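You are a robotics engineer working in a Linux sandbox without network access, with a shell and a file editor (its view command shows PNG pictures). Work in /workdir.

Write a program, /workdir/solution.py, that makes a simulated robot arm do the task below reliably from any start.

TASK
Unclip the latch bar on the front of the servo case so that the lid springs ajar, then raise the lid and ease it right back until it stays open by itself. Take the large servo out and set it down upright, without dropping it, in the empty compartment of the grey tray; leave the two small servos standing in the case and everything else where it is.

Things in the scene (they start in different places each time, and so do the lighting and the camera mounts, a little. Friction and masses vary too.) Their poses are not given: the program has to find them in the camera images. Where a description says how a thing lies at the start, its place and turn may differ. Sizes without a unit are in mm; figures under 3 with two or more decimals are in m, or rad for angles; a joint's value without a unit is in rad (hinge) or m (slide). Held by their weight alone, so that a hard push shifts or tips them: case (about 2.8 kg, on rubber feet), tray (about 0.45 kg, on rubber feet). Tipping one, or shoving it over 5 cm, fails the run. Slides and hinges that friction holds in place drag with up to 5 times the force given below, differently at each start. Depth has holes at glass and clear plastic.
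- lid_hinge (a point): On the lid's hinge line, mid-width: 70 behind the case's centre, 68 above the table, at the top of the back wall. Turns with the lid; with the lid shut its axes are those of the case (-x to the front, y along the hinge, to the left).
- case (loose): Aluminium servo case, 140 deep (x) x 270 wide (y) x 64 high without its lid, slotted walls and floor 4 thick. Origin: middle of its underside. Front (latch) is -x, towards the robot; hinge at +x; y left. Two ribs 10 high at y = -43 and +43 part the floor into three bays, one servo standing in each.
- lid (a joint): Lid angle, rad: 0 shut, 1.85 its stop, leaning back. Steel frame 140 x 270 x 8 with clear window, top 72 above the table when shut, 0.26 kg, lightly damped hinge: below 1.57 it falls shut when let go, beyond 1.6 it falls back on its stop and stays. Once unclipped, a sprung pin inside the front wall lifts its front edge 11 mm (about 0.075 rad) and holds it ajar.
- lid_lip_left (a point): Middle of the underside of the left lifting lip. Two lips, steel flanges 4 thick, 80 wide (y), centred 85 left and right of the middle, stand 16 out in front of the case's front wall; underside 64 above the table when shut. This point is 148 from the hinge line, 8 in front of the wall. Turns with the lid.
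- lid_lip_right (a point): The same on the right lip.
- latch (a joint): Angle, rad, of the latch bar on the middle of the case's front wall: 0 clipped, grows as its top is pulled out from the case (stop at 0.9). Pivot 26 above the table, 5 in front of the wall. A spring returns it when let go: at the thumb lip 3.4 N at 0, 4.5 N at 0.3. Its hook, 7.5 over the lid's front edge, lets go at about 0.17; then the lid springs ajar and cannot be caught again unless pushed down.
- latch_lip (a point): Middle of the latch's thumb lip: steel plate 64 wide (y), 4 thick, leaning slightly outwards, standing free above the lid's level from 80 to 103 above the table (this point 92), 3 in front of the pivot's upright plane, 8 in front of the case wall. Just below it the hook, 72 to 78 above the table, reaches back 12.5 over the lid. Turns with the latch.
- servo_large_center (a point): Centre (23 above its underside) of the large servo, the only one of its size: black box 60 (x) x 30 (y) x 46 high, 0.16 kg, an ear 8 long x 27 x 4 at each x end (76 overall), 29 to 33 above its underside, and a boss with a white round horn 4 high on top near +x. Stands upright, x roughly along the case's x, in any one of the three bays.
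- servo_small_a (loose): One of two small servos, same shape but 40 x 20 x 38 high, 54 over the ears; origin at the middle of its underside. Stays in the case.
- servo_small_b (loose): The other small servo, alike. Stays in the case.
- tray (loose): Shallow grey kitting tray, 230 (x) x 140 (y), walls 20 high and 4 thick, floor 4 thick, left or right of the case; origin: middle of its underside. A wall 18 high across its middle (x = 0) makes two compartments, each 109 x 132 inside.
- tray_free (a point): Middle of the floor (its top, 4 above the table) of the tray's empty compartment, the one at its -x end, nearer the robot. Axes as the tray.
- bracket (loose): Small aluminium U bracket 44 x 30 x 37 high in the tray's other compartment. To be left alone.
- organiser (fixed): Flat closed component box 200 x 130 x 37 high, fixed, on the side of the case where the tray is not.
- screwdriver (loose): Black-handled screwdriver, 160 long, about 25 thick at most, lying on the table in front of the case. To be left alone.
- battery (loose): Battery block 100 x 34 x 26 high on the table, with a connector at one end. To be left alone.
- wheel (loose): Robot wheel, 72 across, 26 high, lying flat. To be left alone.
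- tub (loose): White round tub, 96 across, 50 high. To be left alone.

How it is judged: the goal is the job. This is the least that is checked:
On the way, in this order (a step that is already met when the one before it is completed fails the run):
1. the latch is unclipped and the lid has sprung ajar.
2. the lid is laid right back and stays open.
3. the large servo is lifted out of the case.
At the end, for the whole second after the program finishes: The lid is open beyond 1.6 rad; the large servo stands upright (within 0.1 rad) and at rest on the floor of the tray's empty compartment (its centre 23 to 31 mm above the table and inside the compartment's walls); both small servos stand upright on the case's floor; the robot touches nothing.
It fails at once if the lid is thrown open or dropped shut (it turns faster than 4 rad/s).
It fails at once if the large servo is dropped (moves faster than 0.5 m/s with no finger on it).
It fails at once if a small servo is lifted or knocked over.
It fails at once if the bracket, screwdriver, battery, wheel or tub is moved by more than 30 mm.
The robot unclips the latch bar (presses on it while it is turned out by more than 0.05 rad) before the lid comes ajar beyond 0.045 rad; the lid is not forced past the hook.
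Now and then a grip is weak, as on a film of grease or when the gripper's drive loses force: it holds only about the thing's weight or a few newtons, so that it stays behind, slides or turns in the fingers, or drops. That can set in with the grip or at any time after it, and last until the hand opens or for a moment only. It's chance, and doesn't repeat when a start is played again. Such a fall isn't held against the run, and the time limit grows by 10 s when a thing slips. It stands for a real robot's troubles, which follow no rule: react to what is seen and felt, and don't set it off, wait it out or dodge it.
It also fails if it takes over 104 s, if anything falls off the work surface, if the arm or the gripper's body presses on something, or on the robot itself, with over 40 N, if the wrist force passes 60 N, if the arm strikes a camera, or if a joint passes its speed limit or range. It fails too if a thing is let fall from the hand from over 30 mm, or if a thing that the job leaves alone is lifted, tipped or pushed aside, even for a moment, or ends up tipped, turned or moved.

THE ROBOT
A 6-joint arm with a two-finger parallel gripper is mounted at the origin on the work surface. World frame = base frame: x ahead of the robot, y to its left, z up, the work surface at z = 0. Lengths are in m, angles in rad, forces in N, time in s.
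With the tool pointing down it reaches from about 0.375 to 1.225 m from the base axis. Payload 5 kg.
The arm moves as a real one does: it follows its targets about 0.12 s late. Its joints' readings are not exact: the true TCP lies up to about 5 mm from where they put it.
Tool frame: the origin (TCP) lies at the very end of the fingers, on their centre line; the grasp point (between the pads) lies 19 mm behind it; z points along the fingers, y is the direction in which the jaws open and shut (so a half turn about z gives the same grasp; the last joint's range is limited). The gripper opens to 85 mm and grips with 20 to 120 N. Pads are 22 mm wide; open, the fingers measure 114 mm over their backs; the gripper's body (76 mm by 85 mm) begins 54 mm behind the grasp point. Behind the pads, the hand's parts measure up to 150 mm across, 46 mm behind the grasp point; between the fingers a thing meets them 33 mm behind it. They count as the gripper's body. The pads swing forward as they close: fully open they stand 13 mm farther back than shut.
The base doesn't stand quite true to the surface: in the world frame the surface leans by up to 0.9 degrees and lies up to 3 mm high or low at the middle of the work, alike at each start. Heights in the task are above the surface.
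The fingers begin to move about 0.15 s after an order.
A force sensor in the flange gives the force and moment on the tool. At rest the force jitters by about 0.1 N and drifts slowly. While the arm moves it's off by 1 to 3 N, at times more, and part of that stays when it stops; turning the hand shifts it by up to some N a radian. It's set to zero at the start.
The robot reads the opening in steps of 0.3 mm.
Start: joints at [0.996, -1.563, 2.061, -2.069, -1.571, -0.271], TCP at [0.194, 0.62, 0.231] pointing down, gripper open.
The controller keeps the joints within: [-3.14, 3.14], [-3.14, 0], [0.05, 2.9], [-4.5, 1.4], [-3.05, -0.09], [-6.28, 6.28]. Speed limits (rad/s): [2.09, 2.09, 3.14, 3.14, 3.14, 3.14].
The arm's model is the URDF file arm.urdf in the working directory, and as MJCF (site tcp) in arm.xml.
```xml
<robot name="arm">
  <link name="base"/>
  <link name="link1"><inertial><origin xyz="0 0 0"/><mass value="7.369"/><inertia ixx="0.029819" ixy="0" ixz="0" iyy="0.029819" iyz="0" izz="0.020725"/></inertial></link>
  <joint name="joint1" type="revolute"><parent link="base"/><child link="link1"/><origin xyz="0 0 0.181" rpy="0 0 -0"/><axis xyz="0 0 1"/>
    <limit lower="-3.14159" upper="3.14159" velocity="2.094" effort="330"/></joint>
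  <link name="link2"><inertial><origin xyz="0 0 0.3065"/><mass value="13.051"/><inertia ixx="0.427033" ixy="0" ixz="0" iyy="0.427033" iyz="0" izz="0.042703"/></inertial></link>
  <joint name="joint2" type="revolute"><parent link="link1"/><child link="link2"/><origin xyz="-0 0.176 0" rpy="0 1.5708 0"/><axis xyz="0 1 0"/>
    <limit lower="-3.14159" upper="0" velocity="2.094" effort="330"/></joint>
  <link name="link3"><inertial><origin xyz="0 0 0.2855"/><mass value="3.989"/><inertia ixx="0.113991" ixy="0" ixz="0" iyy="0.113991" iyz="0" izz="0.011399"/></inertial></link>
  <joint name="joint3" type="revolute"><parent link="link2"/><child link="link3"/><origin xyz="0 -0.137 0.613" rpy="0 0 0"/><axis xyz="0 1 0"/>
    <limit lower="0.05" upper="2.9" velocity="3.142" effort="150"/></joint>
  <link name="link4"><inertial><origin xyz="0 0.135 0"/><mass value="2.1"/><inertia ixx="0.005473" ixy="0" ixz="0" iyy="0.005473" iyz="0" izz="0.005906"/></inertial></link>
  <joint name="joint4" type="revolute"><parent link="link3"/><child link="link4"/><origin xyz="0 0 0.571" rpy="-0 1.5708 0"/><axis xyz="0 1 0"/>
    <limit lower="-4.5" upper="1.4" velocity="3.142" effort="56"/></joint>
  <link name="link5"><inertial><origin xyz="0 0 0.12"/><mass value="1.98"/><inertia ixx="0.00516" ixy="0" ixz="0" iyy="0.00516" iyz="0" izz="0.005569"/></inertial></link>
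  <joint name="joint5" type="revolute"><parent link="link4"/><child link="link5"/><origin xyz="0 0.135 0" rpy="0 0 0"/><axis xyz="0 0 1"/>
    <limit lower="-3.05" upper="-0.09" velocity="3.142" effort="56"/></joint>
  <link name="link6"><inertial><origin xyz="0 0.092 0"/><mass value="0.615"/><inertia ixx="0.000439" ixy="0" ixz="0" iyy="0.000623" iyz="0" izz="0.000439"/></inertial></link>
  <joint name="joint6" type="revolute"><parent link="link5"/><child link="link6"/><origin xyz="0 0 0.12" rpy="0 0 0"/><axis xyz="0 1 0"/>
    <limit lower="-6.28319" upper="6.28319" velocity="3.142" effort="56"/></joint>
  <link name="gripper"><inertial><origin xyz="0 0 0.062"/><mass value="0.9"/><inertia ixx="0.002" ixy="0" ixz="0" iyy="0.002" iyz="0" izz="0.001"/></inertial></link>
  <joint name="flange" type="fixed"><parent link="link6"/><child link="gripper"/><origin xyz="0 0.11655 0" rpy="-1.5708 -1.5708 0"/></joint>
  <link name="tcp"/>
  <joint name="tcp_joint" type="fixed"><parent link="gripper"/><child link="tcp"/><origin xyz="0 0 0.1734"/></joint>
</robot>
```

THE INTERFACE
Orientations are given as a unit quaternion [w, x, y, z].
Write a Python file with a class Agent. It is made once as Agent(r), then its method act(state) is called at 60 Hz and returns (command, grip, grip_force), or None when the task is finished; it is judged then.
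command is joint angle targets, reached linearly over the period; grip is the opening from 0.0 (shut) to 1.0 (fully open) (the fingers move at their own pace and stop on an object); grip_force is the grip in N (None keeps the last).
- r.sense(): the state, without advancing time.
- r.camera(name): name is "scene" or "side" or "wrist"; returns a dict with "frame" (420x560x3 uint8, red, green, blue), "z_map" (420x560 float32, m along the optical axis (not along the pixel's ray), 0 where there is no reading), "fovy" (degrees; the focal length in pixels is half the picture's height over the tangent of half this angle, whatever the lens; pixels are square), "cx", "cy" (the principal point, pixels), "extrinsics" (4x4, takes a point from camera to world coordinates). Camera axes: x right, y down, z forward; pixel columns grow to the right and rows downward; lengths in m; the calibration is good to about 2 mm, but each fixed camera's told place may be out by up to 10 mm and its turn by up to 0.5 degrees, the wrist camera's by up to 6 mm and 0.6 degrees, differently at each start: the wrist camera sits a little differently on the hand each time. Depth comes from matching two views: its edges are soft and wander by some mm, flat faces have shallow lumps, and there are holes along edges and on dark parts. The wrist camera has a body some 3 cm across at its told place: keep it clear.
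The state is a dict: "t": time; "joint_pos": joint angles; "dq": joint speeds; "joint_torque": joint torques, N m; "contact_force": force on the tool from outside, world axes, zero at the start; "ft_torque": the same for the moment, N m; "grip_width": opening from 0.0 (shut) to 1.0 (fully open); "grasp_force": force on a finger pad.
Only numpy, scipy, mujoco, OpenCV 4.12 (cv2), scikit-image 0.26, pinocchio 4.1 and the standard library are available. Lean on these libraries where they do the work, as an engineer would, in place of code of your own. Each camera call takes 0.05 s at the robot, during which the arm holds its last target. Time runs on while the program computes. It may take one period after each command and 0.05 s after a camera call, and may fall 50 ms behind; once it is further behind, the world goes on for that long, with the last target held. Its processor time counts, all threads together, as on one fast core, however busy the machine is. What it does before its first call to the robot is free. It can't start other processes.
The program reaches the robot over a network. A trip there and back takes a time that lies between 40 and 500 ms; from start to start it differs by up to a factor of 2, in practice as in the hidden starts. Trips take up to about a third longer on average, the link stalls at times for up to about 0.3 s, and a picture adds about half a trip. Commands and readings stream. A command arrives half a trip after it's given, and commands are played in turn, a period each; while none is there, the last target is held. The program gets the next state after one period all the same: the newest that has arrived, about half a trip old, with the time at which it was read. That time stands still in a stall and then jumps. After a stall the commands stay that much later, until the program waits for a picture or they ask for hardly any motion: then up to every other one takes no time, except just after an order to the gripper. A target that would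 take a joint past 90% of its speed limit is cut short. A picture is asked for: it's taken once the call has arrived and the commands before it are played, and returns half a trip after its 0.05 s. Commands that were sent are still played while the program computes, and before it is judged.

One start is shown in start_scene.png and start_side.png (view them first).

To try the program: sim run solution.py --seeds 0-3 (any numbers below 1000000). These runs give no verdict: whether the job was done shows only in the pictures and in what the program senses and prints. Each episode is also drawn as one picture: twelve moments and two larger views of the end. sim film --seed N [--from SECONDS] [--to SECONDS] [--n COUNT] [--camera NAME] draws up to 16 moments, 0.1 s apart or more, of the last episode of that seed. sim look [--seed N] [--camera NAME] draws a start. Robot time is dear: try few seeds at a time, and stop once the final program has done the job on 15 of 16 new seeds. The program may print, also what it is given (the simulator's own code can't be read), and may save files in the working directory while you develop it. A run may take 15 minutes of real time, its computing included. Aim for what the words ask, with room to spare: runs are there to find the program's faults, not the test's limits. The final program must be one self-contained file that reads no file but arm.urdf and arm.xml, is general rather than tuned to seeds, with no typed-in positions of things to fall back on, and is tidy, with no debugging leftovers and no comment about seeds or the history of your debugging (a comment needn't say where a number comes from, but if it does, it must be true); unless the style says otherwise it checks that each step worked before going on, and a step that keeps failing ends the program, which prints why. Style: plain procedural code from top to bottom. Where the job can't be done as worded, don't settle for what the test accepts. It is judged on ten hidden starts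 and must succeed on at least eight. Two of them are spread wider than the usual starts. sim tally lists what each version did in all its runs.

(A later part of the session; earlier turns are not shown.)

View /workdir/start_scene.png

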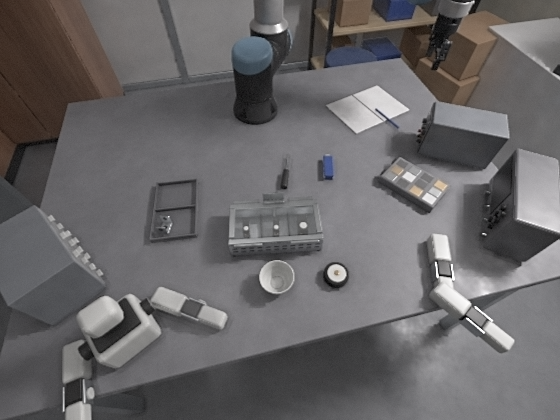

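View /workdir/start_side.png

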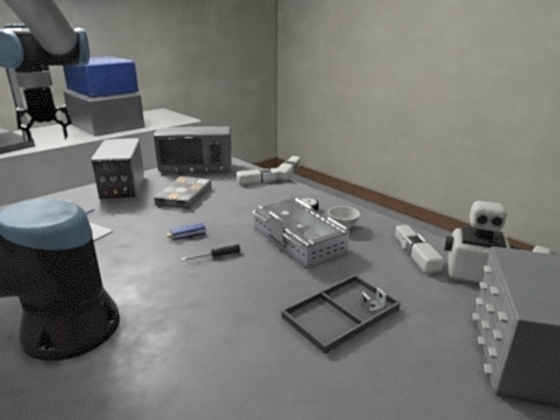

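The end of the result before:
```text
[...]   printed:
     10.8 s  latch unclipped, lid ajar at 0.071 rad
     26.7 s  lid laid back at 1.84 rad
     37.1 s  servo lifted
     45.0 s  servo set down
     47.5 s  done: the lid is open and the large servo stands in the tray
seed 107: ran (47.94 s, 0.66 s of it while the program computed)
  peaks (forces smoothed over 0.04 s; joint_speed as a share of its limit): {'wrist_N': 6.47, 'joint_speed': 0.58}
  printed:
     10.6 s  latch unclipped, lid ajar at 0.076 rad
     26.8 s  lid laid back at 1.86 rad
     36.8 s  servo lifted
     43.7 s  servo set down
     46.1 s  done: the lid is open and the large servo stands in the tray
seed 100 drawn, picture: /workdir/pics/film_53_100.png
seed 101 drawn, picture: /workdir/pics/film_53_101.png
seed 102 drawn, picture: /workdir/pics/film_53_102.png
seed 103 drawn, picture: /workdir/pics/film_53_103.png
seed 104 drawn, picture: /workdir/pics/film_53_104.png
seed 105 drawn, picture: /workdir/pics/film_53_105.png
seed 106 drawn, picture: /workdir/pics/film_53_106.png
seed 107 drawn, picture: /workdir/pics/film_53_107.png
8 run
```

```bash
cd /workdir; cat > sheet.py <<'E'
import cv2,sys,glob,numpy as np
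rows=[]
for s in sys.argv[2:]:
    im=cv2.imread(sorted(glob.glob(f'pics/film_*_{s}.png'))[-1])
    a=cv2.resize(im[30:190,30:270],(480,320),interpolation=cv2.INTER_CUBIC);b=cv2.resize(im[480:640,930:1170],(480,320),interpolation=cv2.INTER_CUBIC)
    r=np.hstack([a,b,cv2.resize(im[675:,:600],(427,320)),im[755:1075,660:1200]]);cv2.putText(r,s,(5,25),0,.9,(0,255,255),2);rows.append(r)
cv2.imwrite(sys.argv[1],np.vstack(rows))
E
python sheet.py v.png 100 101 102 103; python sheet.py v2.png 104 105 106 107; sim film --seed 100 --from 36.5 --to 40 --n 12 --camera wrist
```

View /workdir/v.png

View /workdir/v2.png

```text
picture: /workdir/pics/part_3_100.png
```

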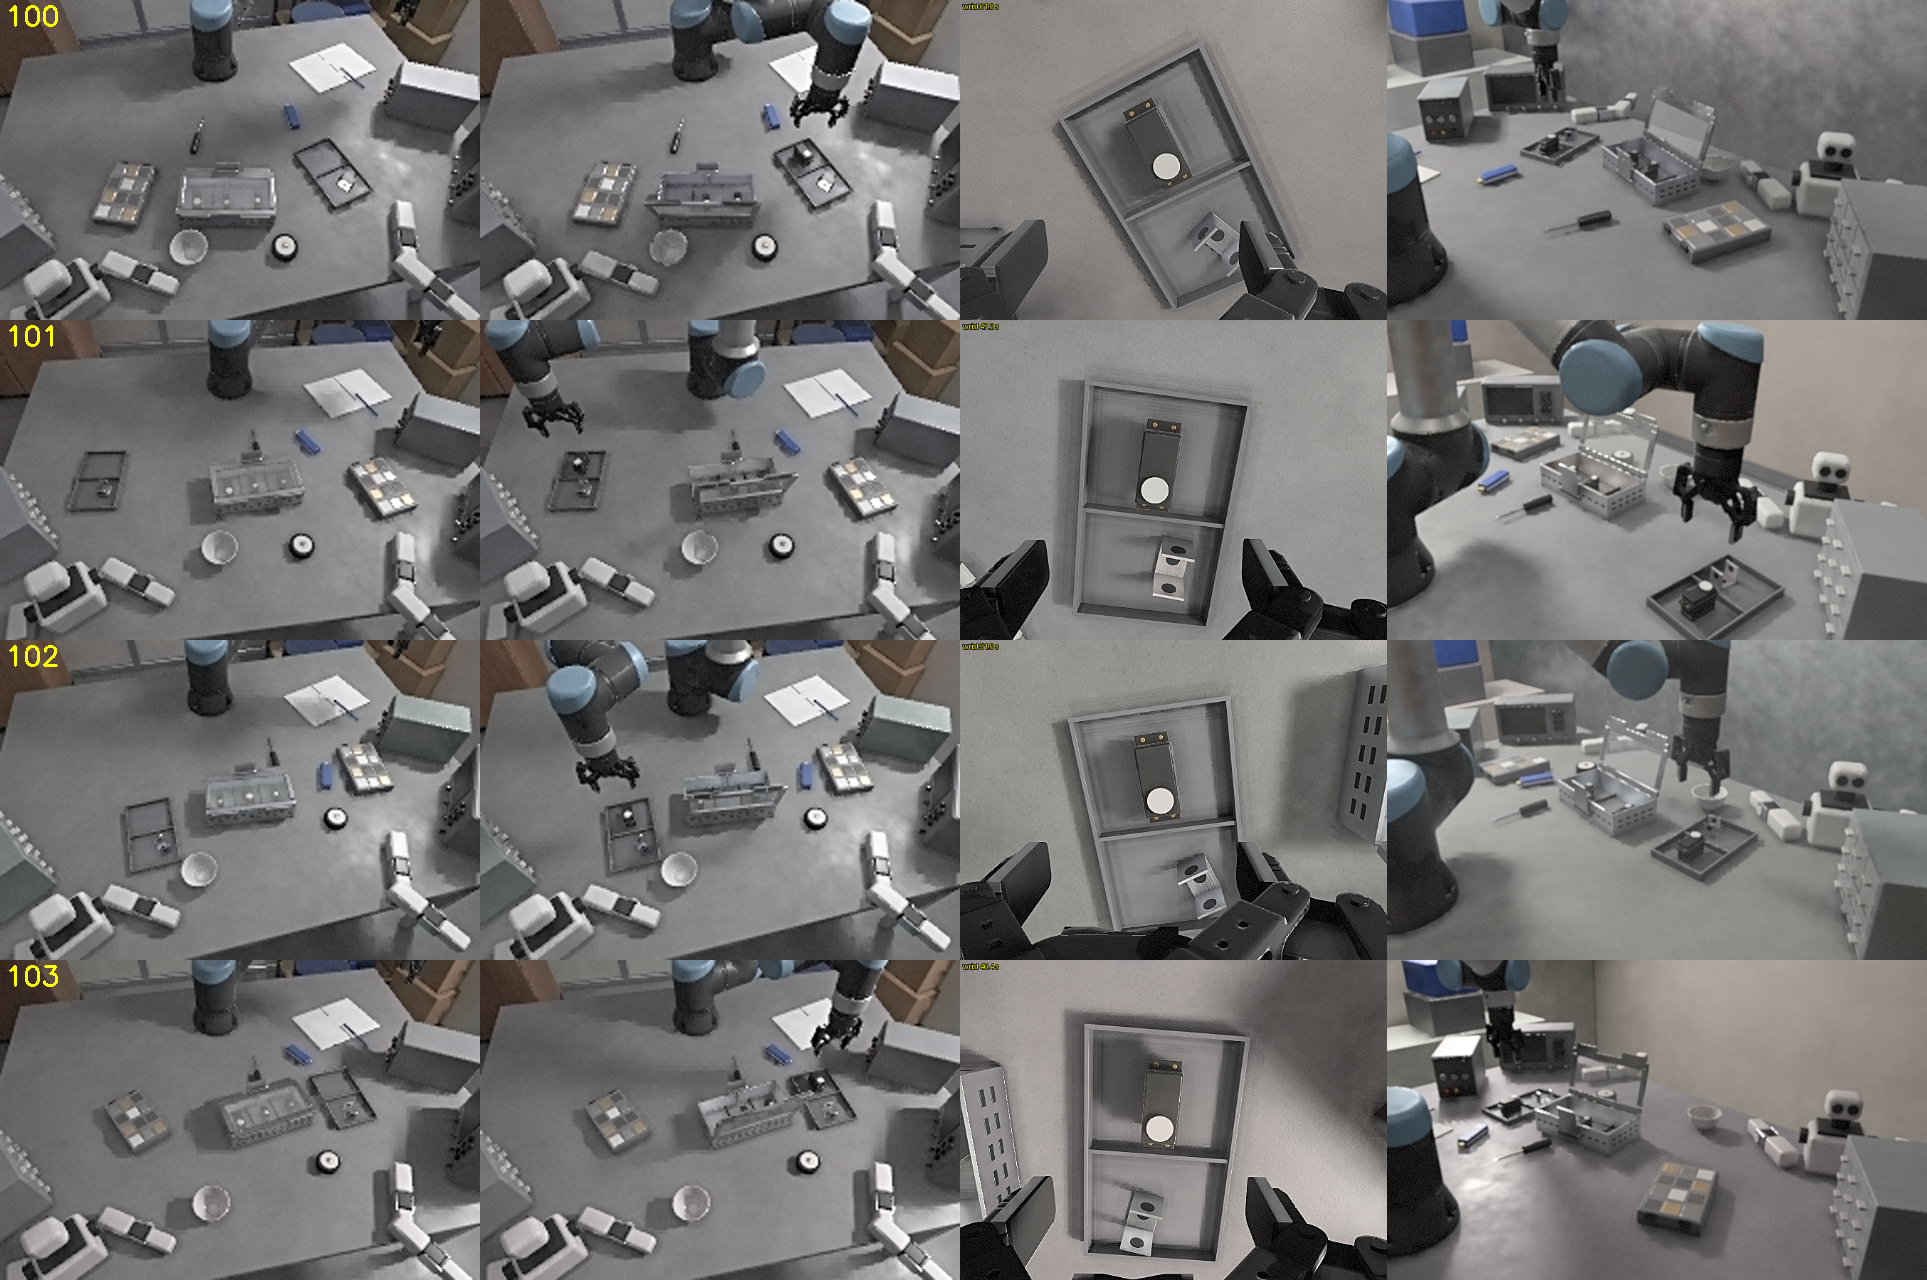

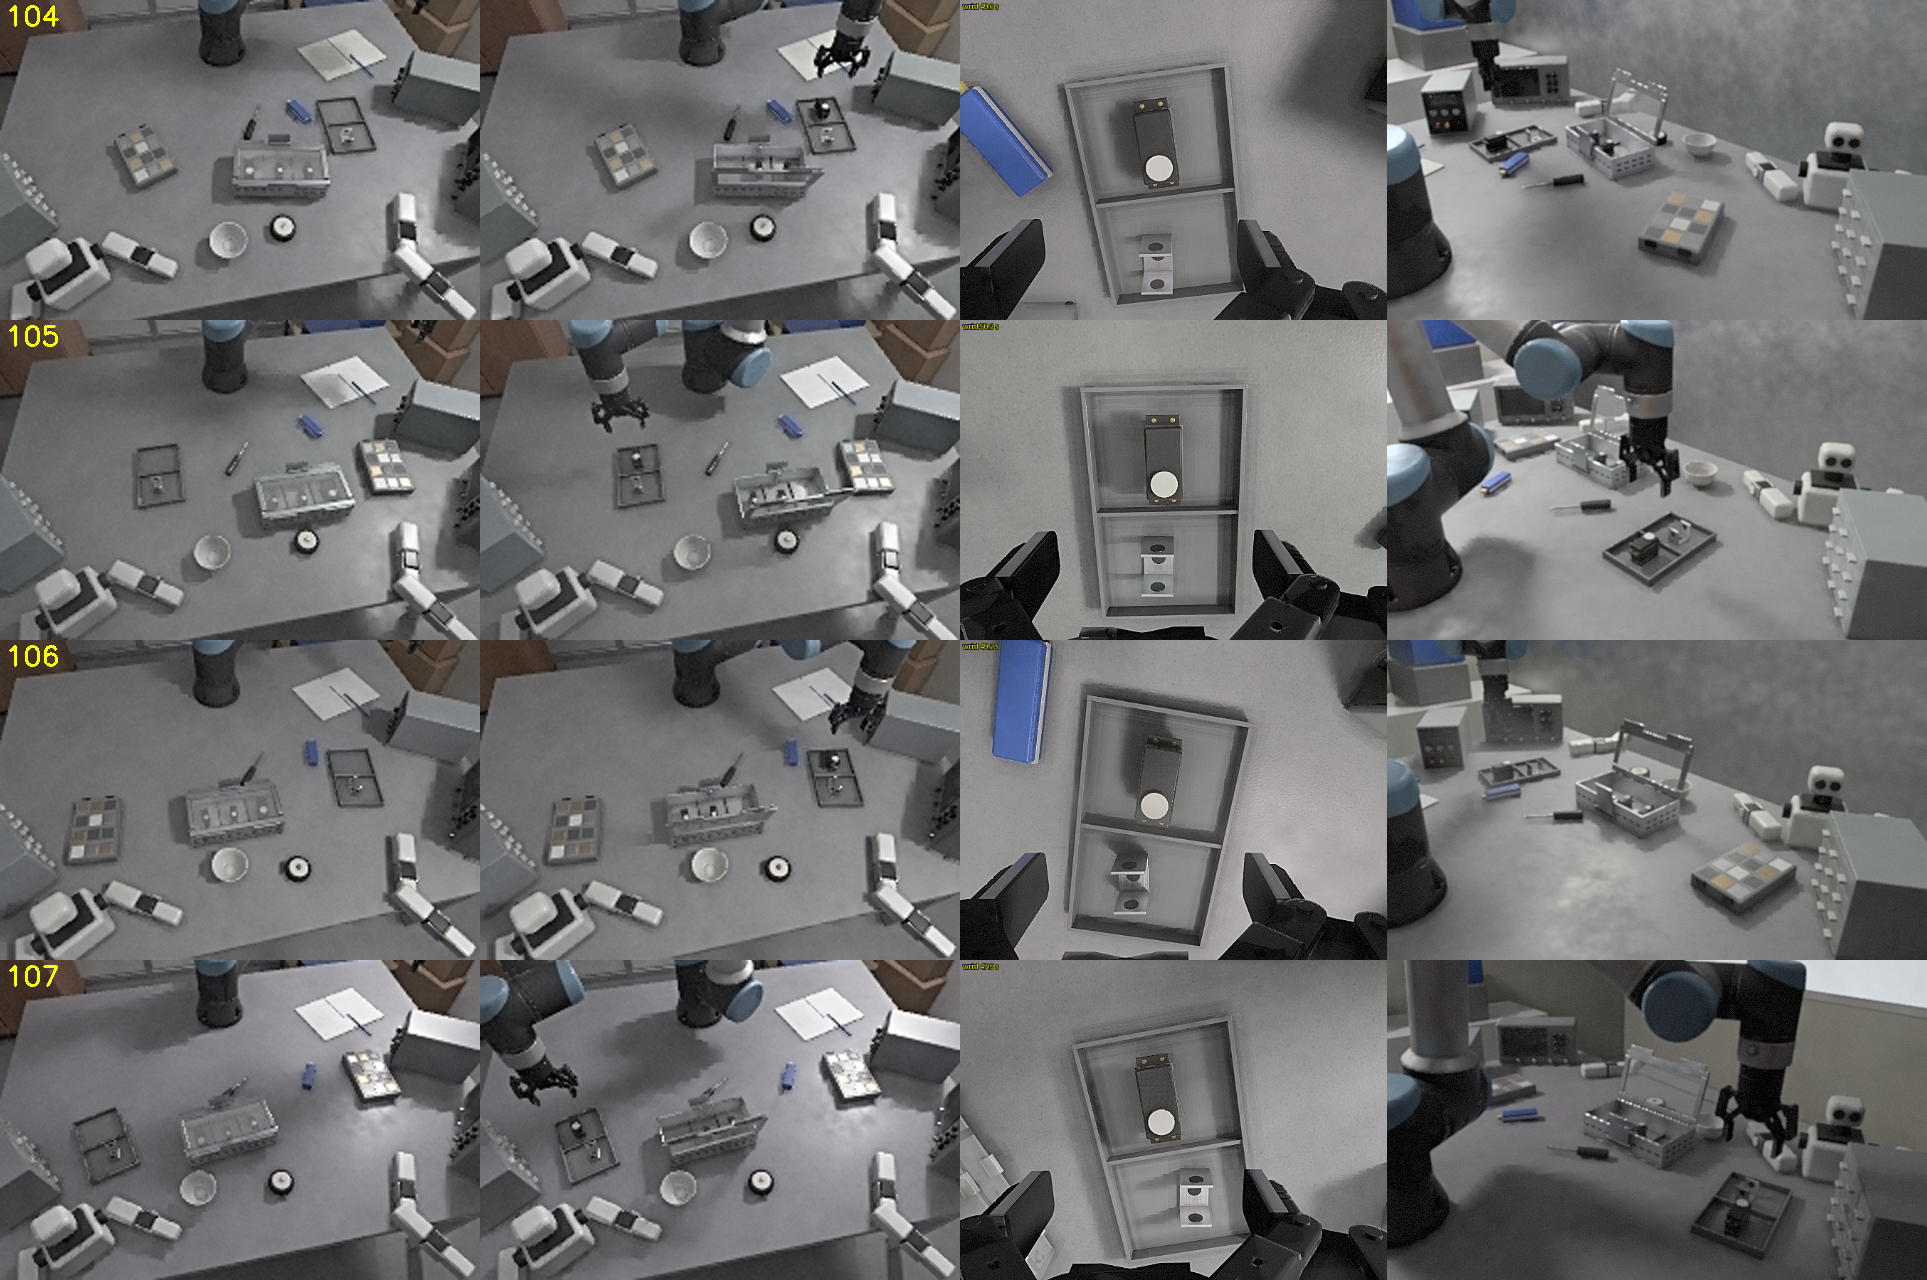

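```bash
cd /workdir; sim run solution.py --seeds 108-115 | grep -v drawn; python sheet.py v.png 108 109 110 111; python sheet.py v2.png 112 113 114 115
```

View /workdir/pics/part_3_100.png

View /workdir/v.png

View /workdir/v2.png

```text
seed 108: ran (46.49 s, 0.92 s of it while the program computed)
  peaks (forces smoothed over 0.04 s; joint_speed as a share of its limit): {'wrist_N': 7.54, 'joint_speed': 0.58}
  printed:
     10.5 s  latch unclipped, lid ajar at 0.089 rad
     26.3 s  lid laid back at 1.85 rad
     35.8 s  servo lifted
     42.4 s  servo set down
     44.8 s  done: the lid is open and the large servo stands in the tray
seed 109: ran (44.56 s, 0.84 s of it while the program computed)
  peaks (forces smoothed over 0.04 s; joint_speed as a share of its limit): {'wrist_N': 6.99, 'joint_speed': 0.58}
  printed:
     10.0 s  latch unclipped, lid ajar at 0.088 rad
     27.0 s  lid laid back at 1.86 rad
     35.9 s  servo lifted
     40.3 s  servo set down
     42.8 s  done: the lid is open and the large servo stands in the tray
seed 110: ran (46.6 s, 0.85 s of it while the program computed)
  peaks (forces smoothed over 0.04 s; joint_speed as a share of its limit): {'wrist_N': 5.23, 'joint_speed': 0.58}
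  printed:
     10.1 s  latch unclipped, lid ajar at 0.068 rad
     26.1 s  lid laid back at 1.85 rad
     35.1 s  servo lifted
     42.5 s  servo set down
     44.8 s  done: the lid is open and the large servo stands in the tray
seed 111: ran (58.43 s, 1.06 s of it while the program computed)
  peaks (forces smoothed over 0.04 s; joint_speed as a share of its limit): {'wrist_N': 13.53, 'joint_speed': 0.58}
  printed:
     11.1 s  latch unclipped, lid ajar at 0.085 rad
     26.5 s  lid laid back at 1.85 rad
     37.2 s  the servo has slipped out of the hand
     45.3 s  servo lifted
     53.8 s  servo set down
     56.5 s  done: the lid is open and the large servo stands in the tray
seed 112: ran (50.71 s, 1.25 s of it while the program computed)
  peaks (forces smoothed over 0.04 s; joint_speed as a share of its limit): {'wrist_N': 11.84, 'joint_speed': 0.58}
  printed:
     10.5 s  latch unclipped, lid ajar at 0.079 rad
     27.5 s  lid laid back at 1.85 rad
     38.1 s  servo lifted
     46.0 s  servo set down
     48.6 s  done: the lid is open and the large servo stands in the tray
seed 113: ran (49.24 s, 1.37 s of it while the program computed)
  peaks (forces smoothed over 0.04 s; joint_speed as a share of its limit): {'wrist_N': 11.14, 'joint_speed': 0.58}
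  printed:
     10.6 s  latch unclipped, lid ajar at 0.075 rad
     26.4 s  lid laid back at 1.85 rad
     37.2 s  servo lifted
     44.7 s  servo set down
     47.3 s  done: the lid is open and the large servo stands in the tray
seed 114: ran (53.35 s, 1.25 s of it while the program computed)
  peaks (forces smoothed over 0.04 s; joint_speed as a share of its limit): {'wrist_N': 12.63, 'joint_speed': 0.58}
  printed:
     11.5 s  latch unclipped, lid ajar at 0.084 rad
     27.8 s  lid laid back at 1.85 rad
     40.0 s  servo lifted
     48.6 s  servo set down
     51.4 s  done: the lid is open and the large servo stands in the tray
seed 115: ran (47.4 s, 1.59 s of it while the program computed)
  peaks (forces smoothed over 0.04 s; joint_speed as a share of its limit): {'wrist_N': 11.37, 'joint_speed': 0.58}
  printed:
     11.3 s  latch unclipped, lid ajar at 0.085 rad
     26.6 s  lid laid back at 1.85 rad
     36.5 s  servo lifted
     43.2 s  servo set down
     45.6 s  done: the lid is open and the large servo stands in the tray
8 run
```

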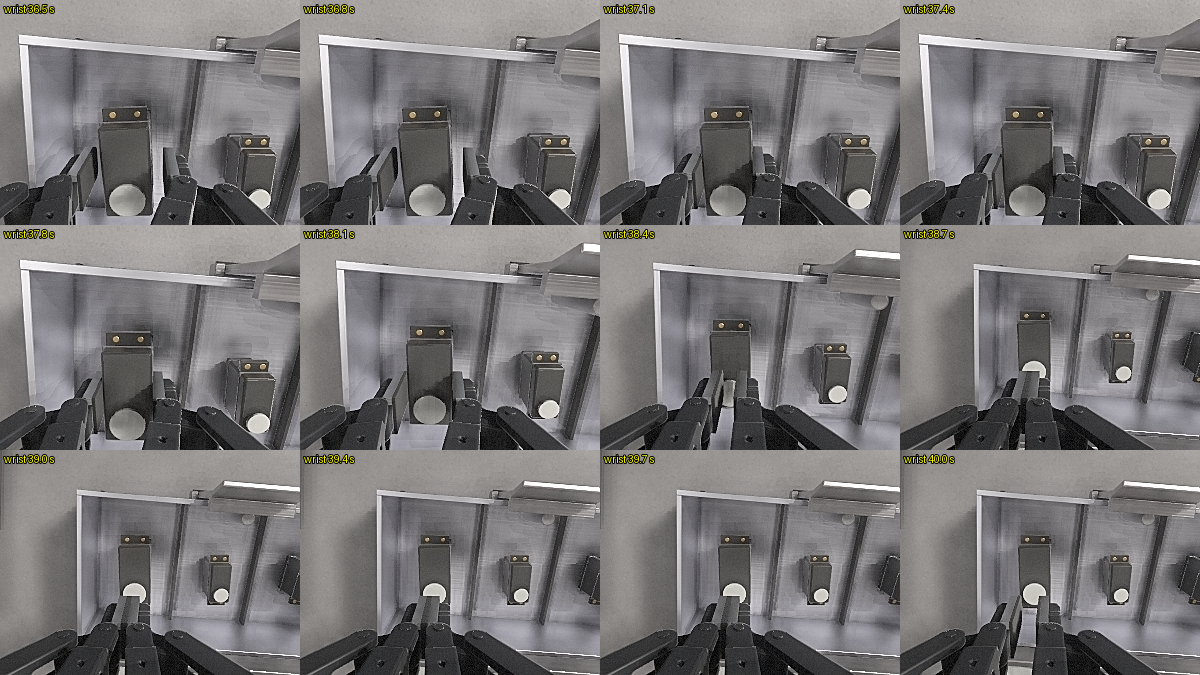

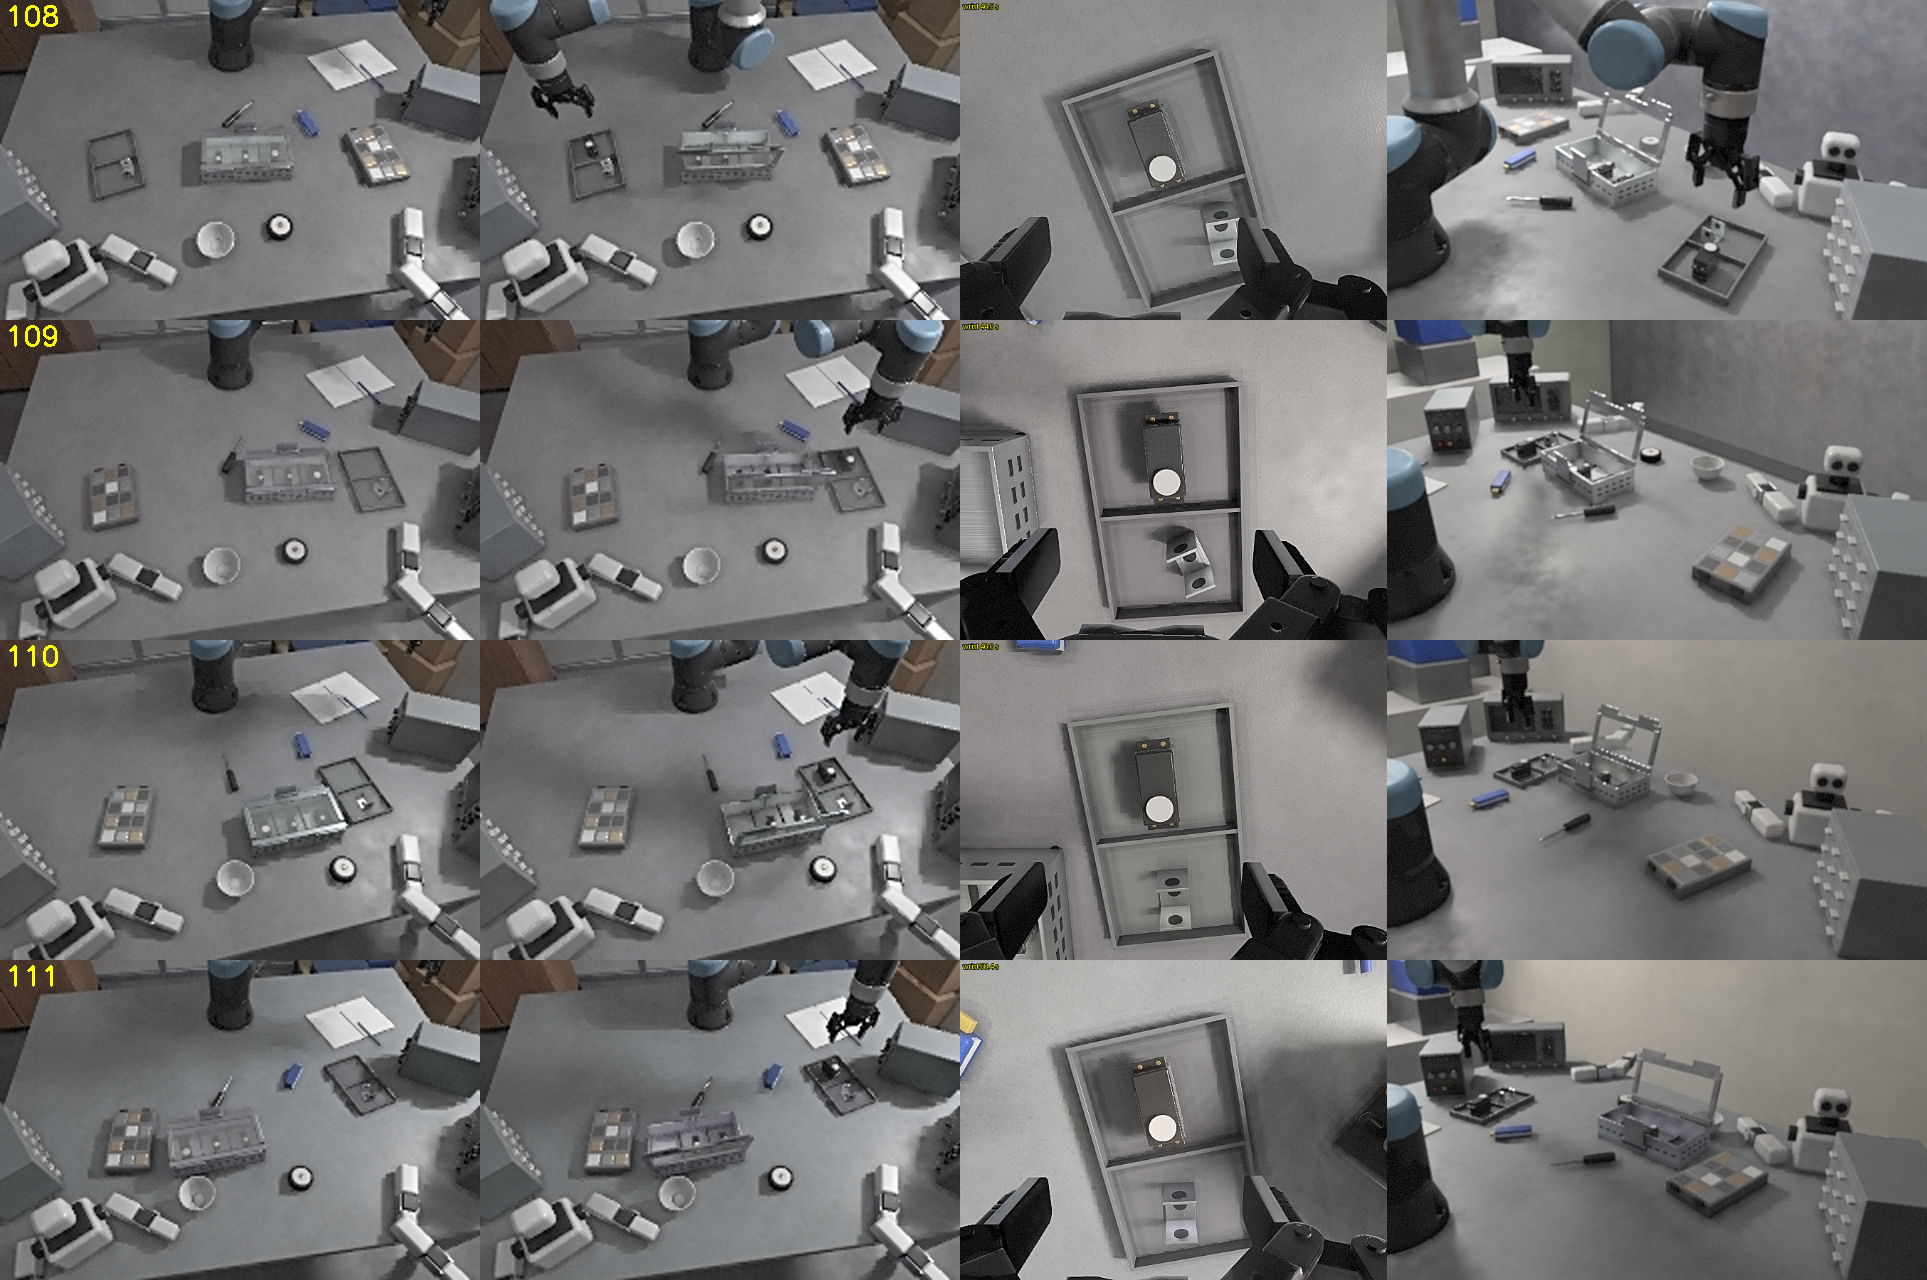

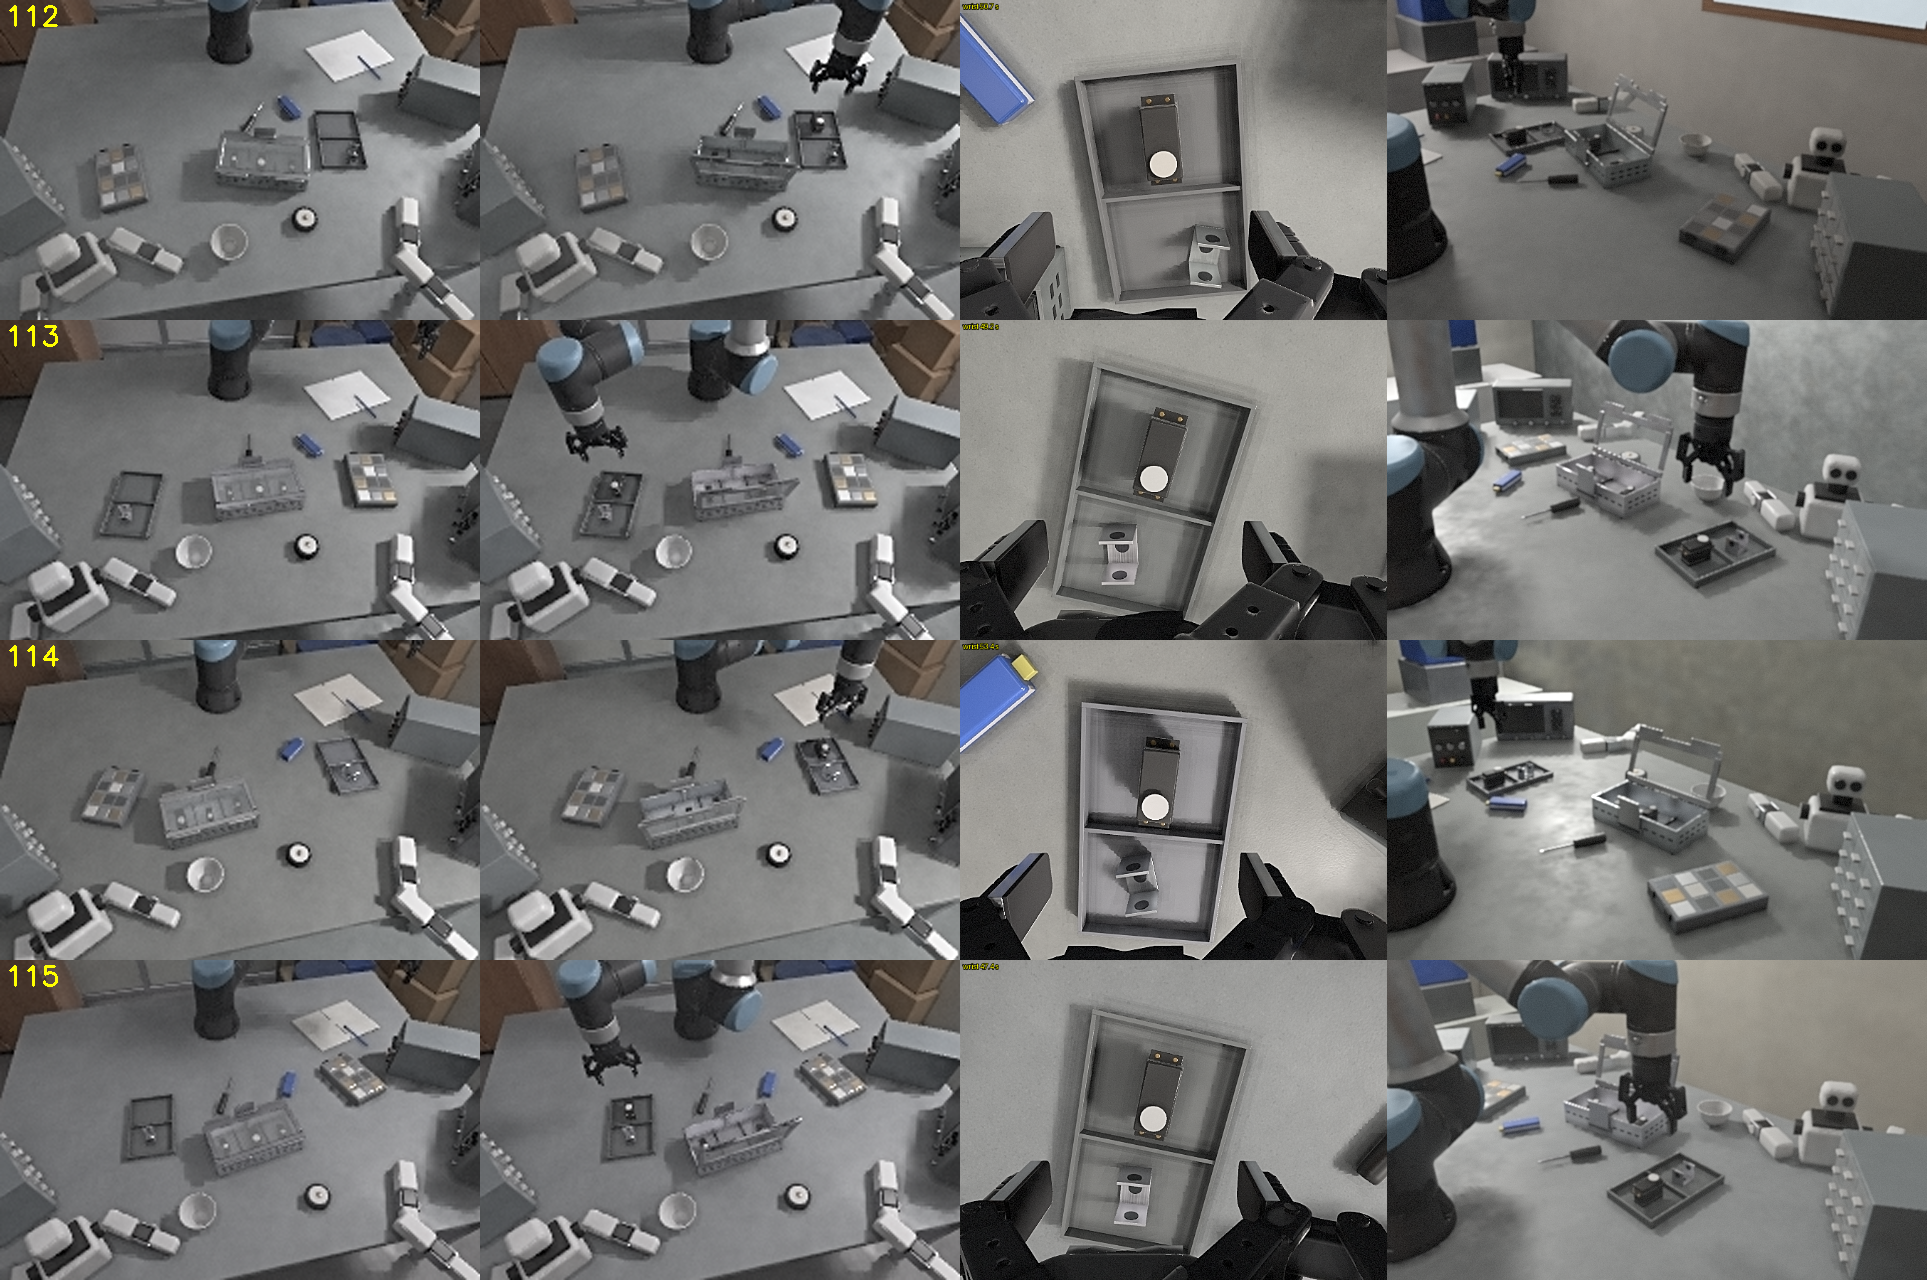

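```bash
cd /workdir; grep -n "DBG\|seed\|pickle\|print(" solution.py; wc -l solution.py; sim tally | tail -20; mkdir -p dev && mv base.py dbg.py dev.py drop.py job1.py job2.py off.py probe0.py rec.py sheet.py show.py t?.py tail.py try.py v.png v2.png p.png p2.png data lay dev/; rm -rf __pycache__; ls
```

```text
57:    print(f"{bot.state['t']:5.1f} s  {text}")
945 solution.py
version 1, probe0.py: 4 runs, on seeds 0-3; peak wrist force 0 N, highest fall 0 mm, largest shift of a thing to be left alone 0 mm
version 2, try.py: 2 runs, on seeds 0-1; peak wrist force 5 N, highest fall 0 mm, largest shift of a thing to be left alone 0 mm
version 3, try.py: 1 runs, on seeds 0; peak wrist force 18 N, highest fall 0 mm, largest shift of a thing to be left alone 0 mm
version 4, probe0.py: 16 runs, on seeds 4-19; peak wrist force 0 N, highest fall 0 mm, largest shift of a thing to be left alone 0 mm
version 5, try.py: 4 runs, on seeds 11-14; peak wrist force 17 N, highest fall 1 mm, largest shift of a thing to be left alone 0 mm
version 6, try.py: 4 runs, on seeds 4,6,11,16; peak wrist force 22 N, highest fall 0 mm, largest shift of a thing to be left alone 0 mm
version 7, try.py: 4 runs, on seeds 20-23; peak wrist force 10 N, highest fall 63 mm, largest shift of a thing to be left alone 0 mm
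version 8, try.py: 4 runs, on seeds 20-21,24-25; peak wrist force 29 N, highest fall 50 mm, largest shift of a thing to be left alone 7 mm
version 9, try.py: 6 runs, on seeds 26-31; peak wrist force 20 N, highest fall 58 mm, largest shift of a thing to be left alone 0 mm
version 10, solution.py as it stands: 16 runs, on seeds 100-115; peak wrist force 14 N, highest fall 0 mm, largest shift of a thing to be left alone 0 mm
arm.urdf
arm.xml
dev
pics
solution.py
start_scene.png
start_side.png
```

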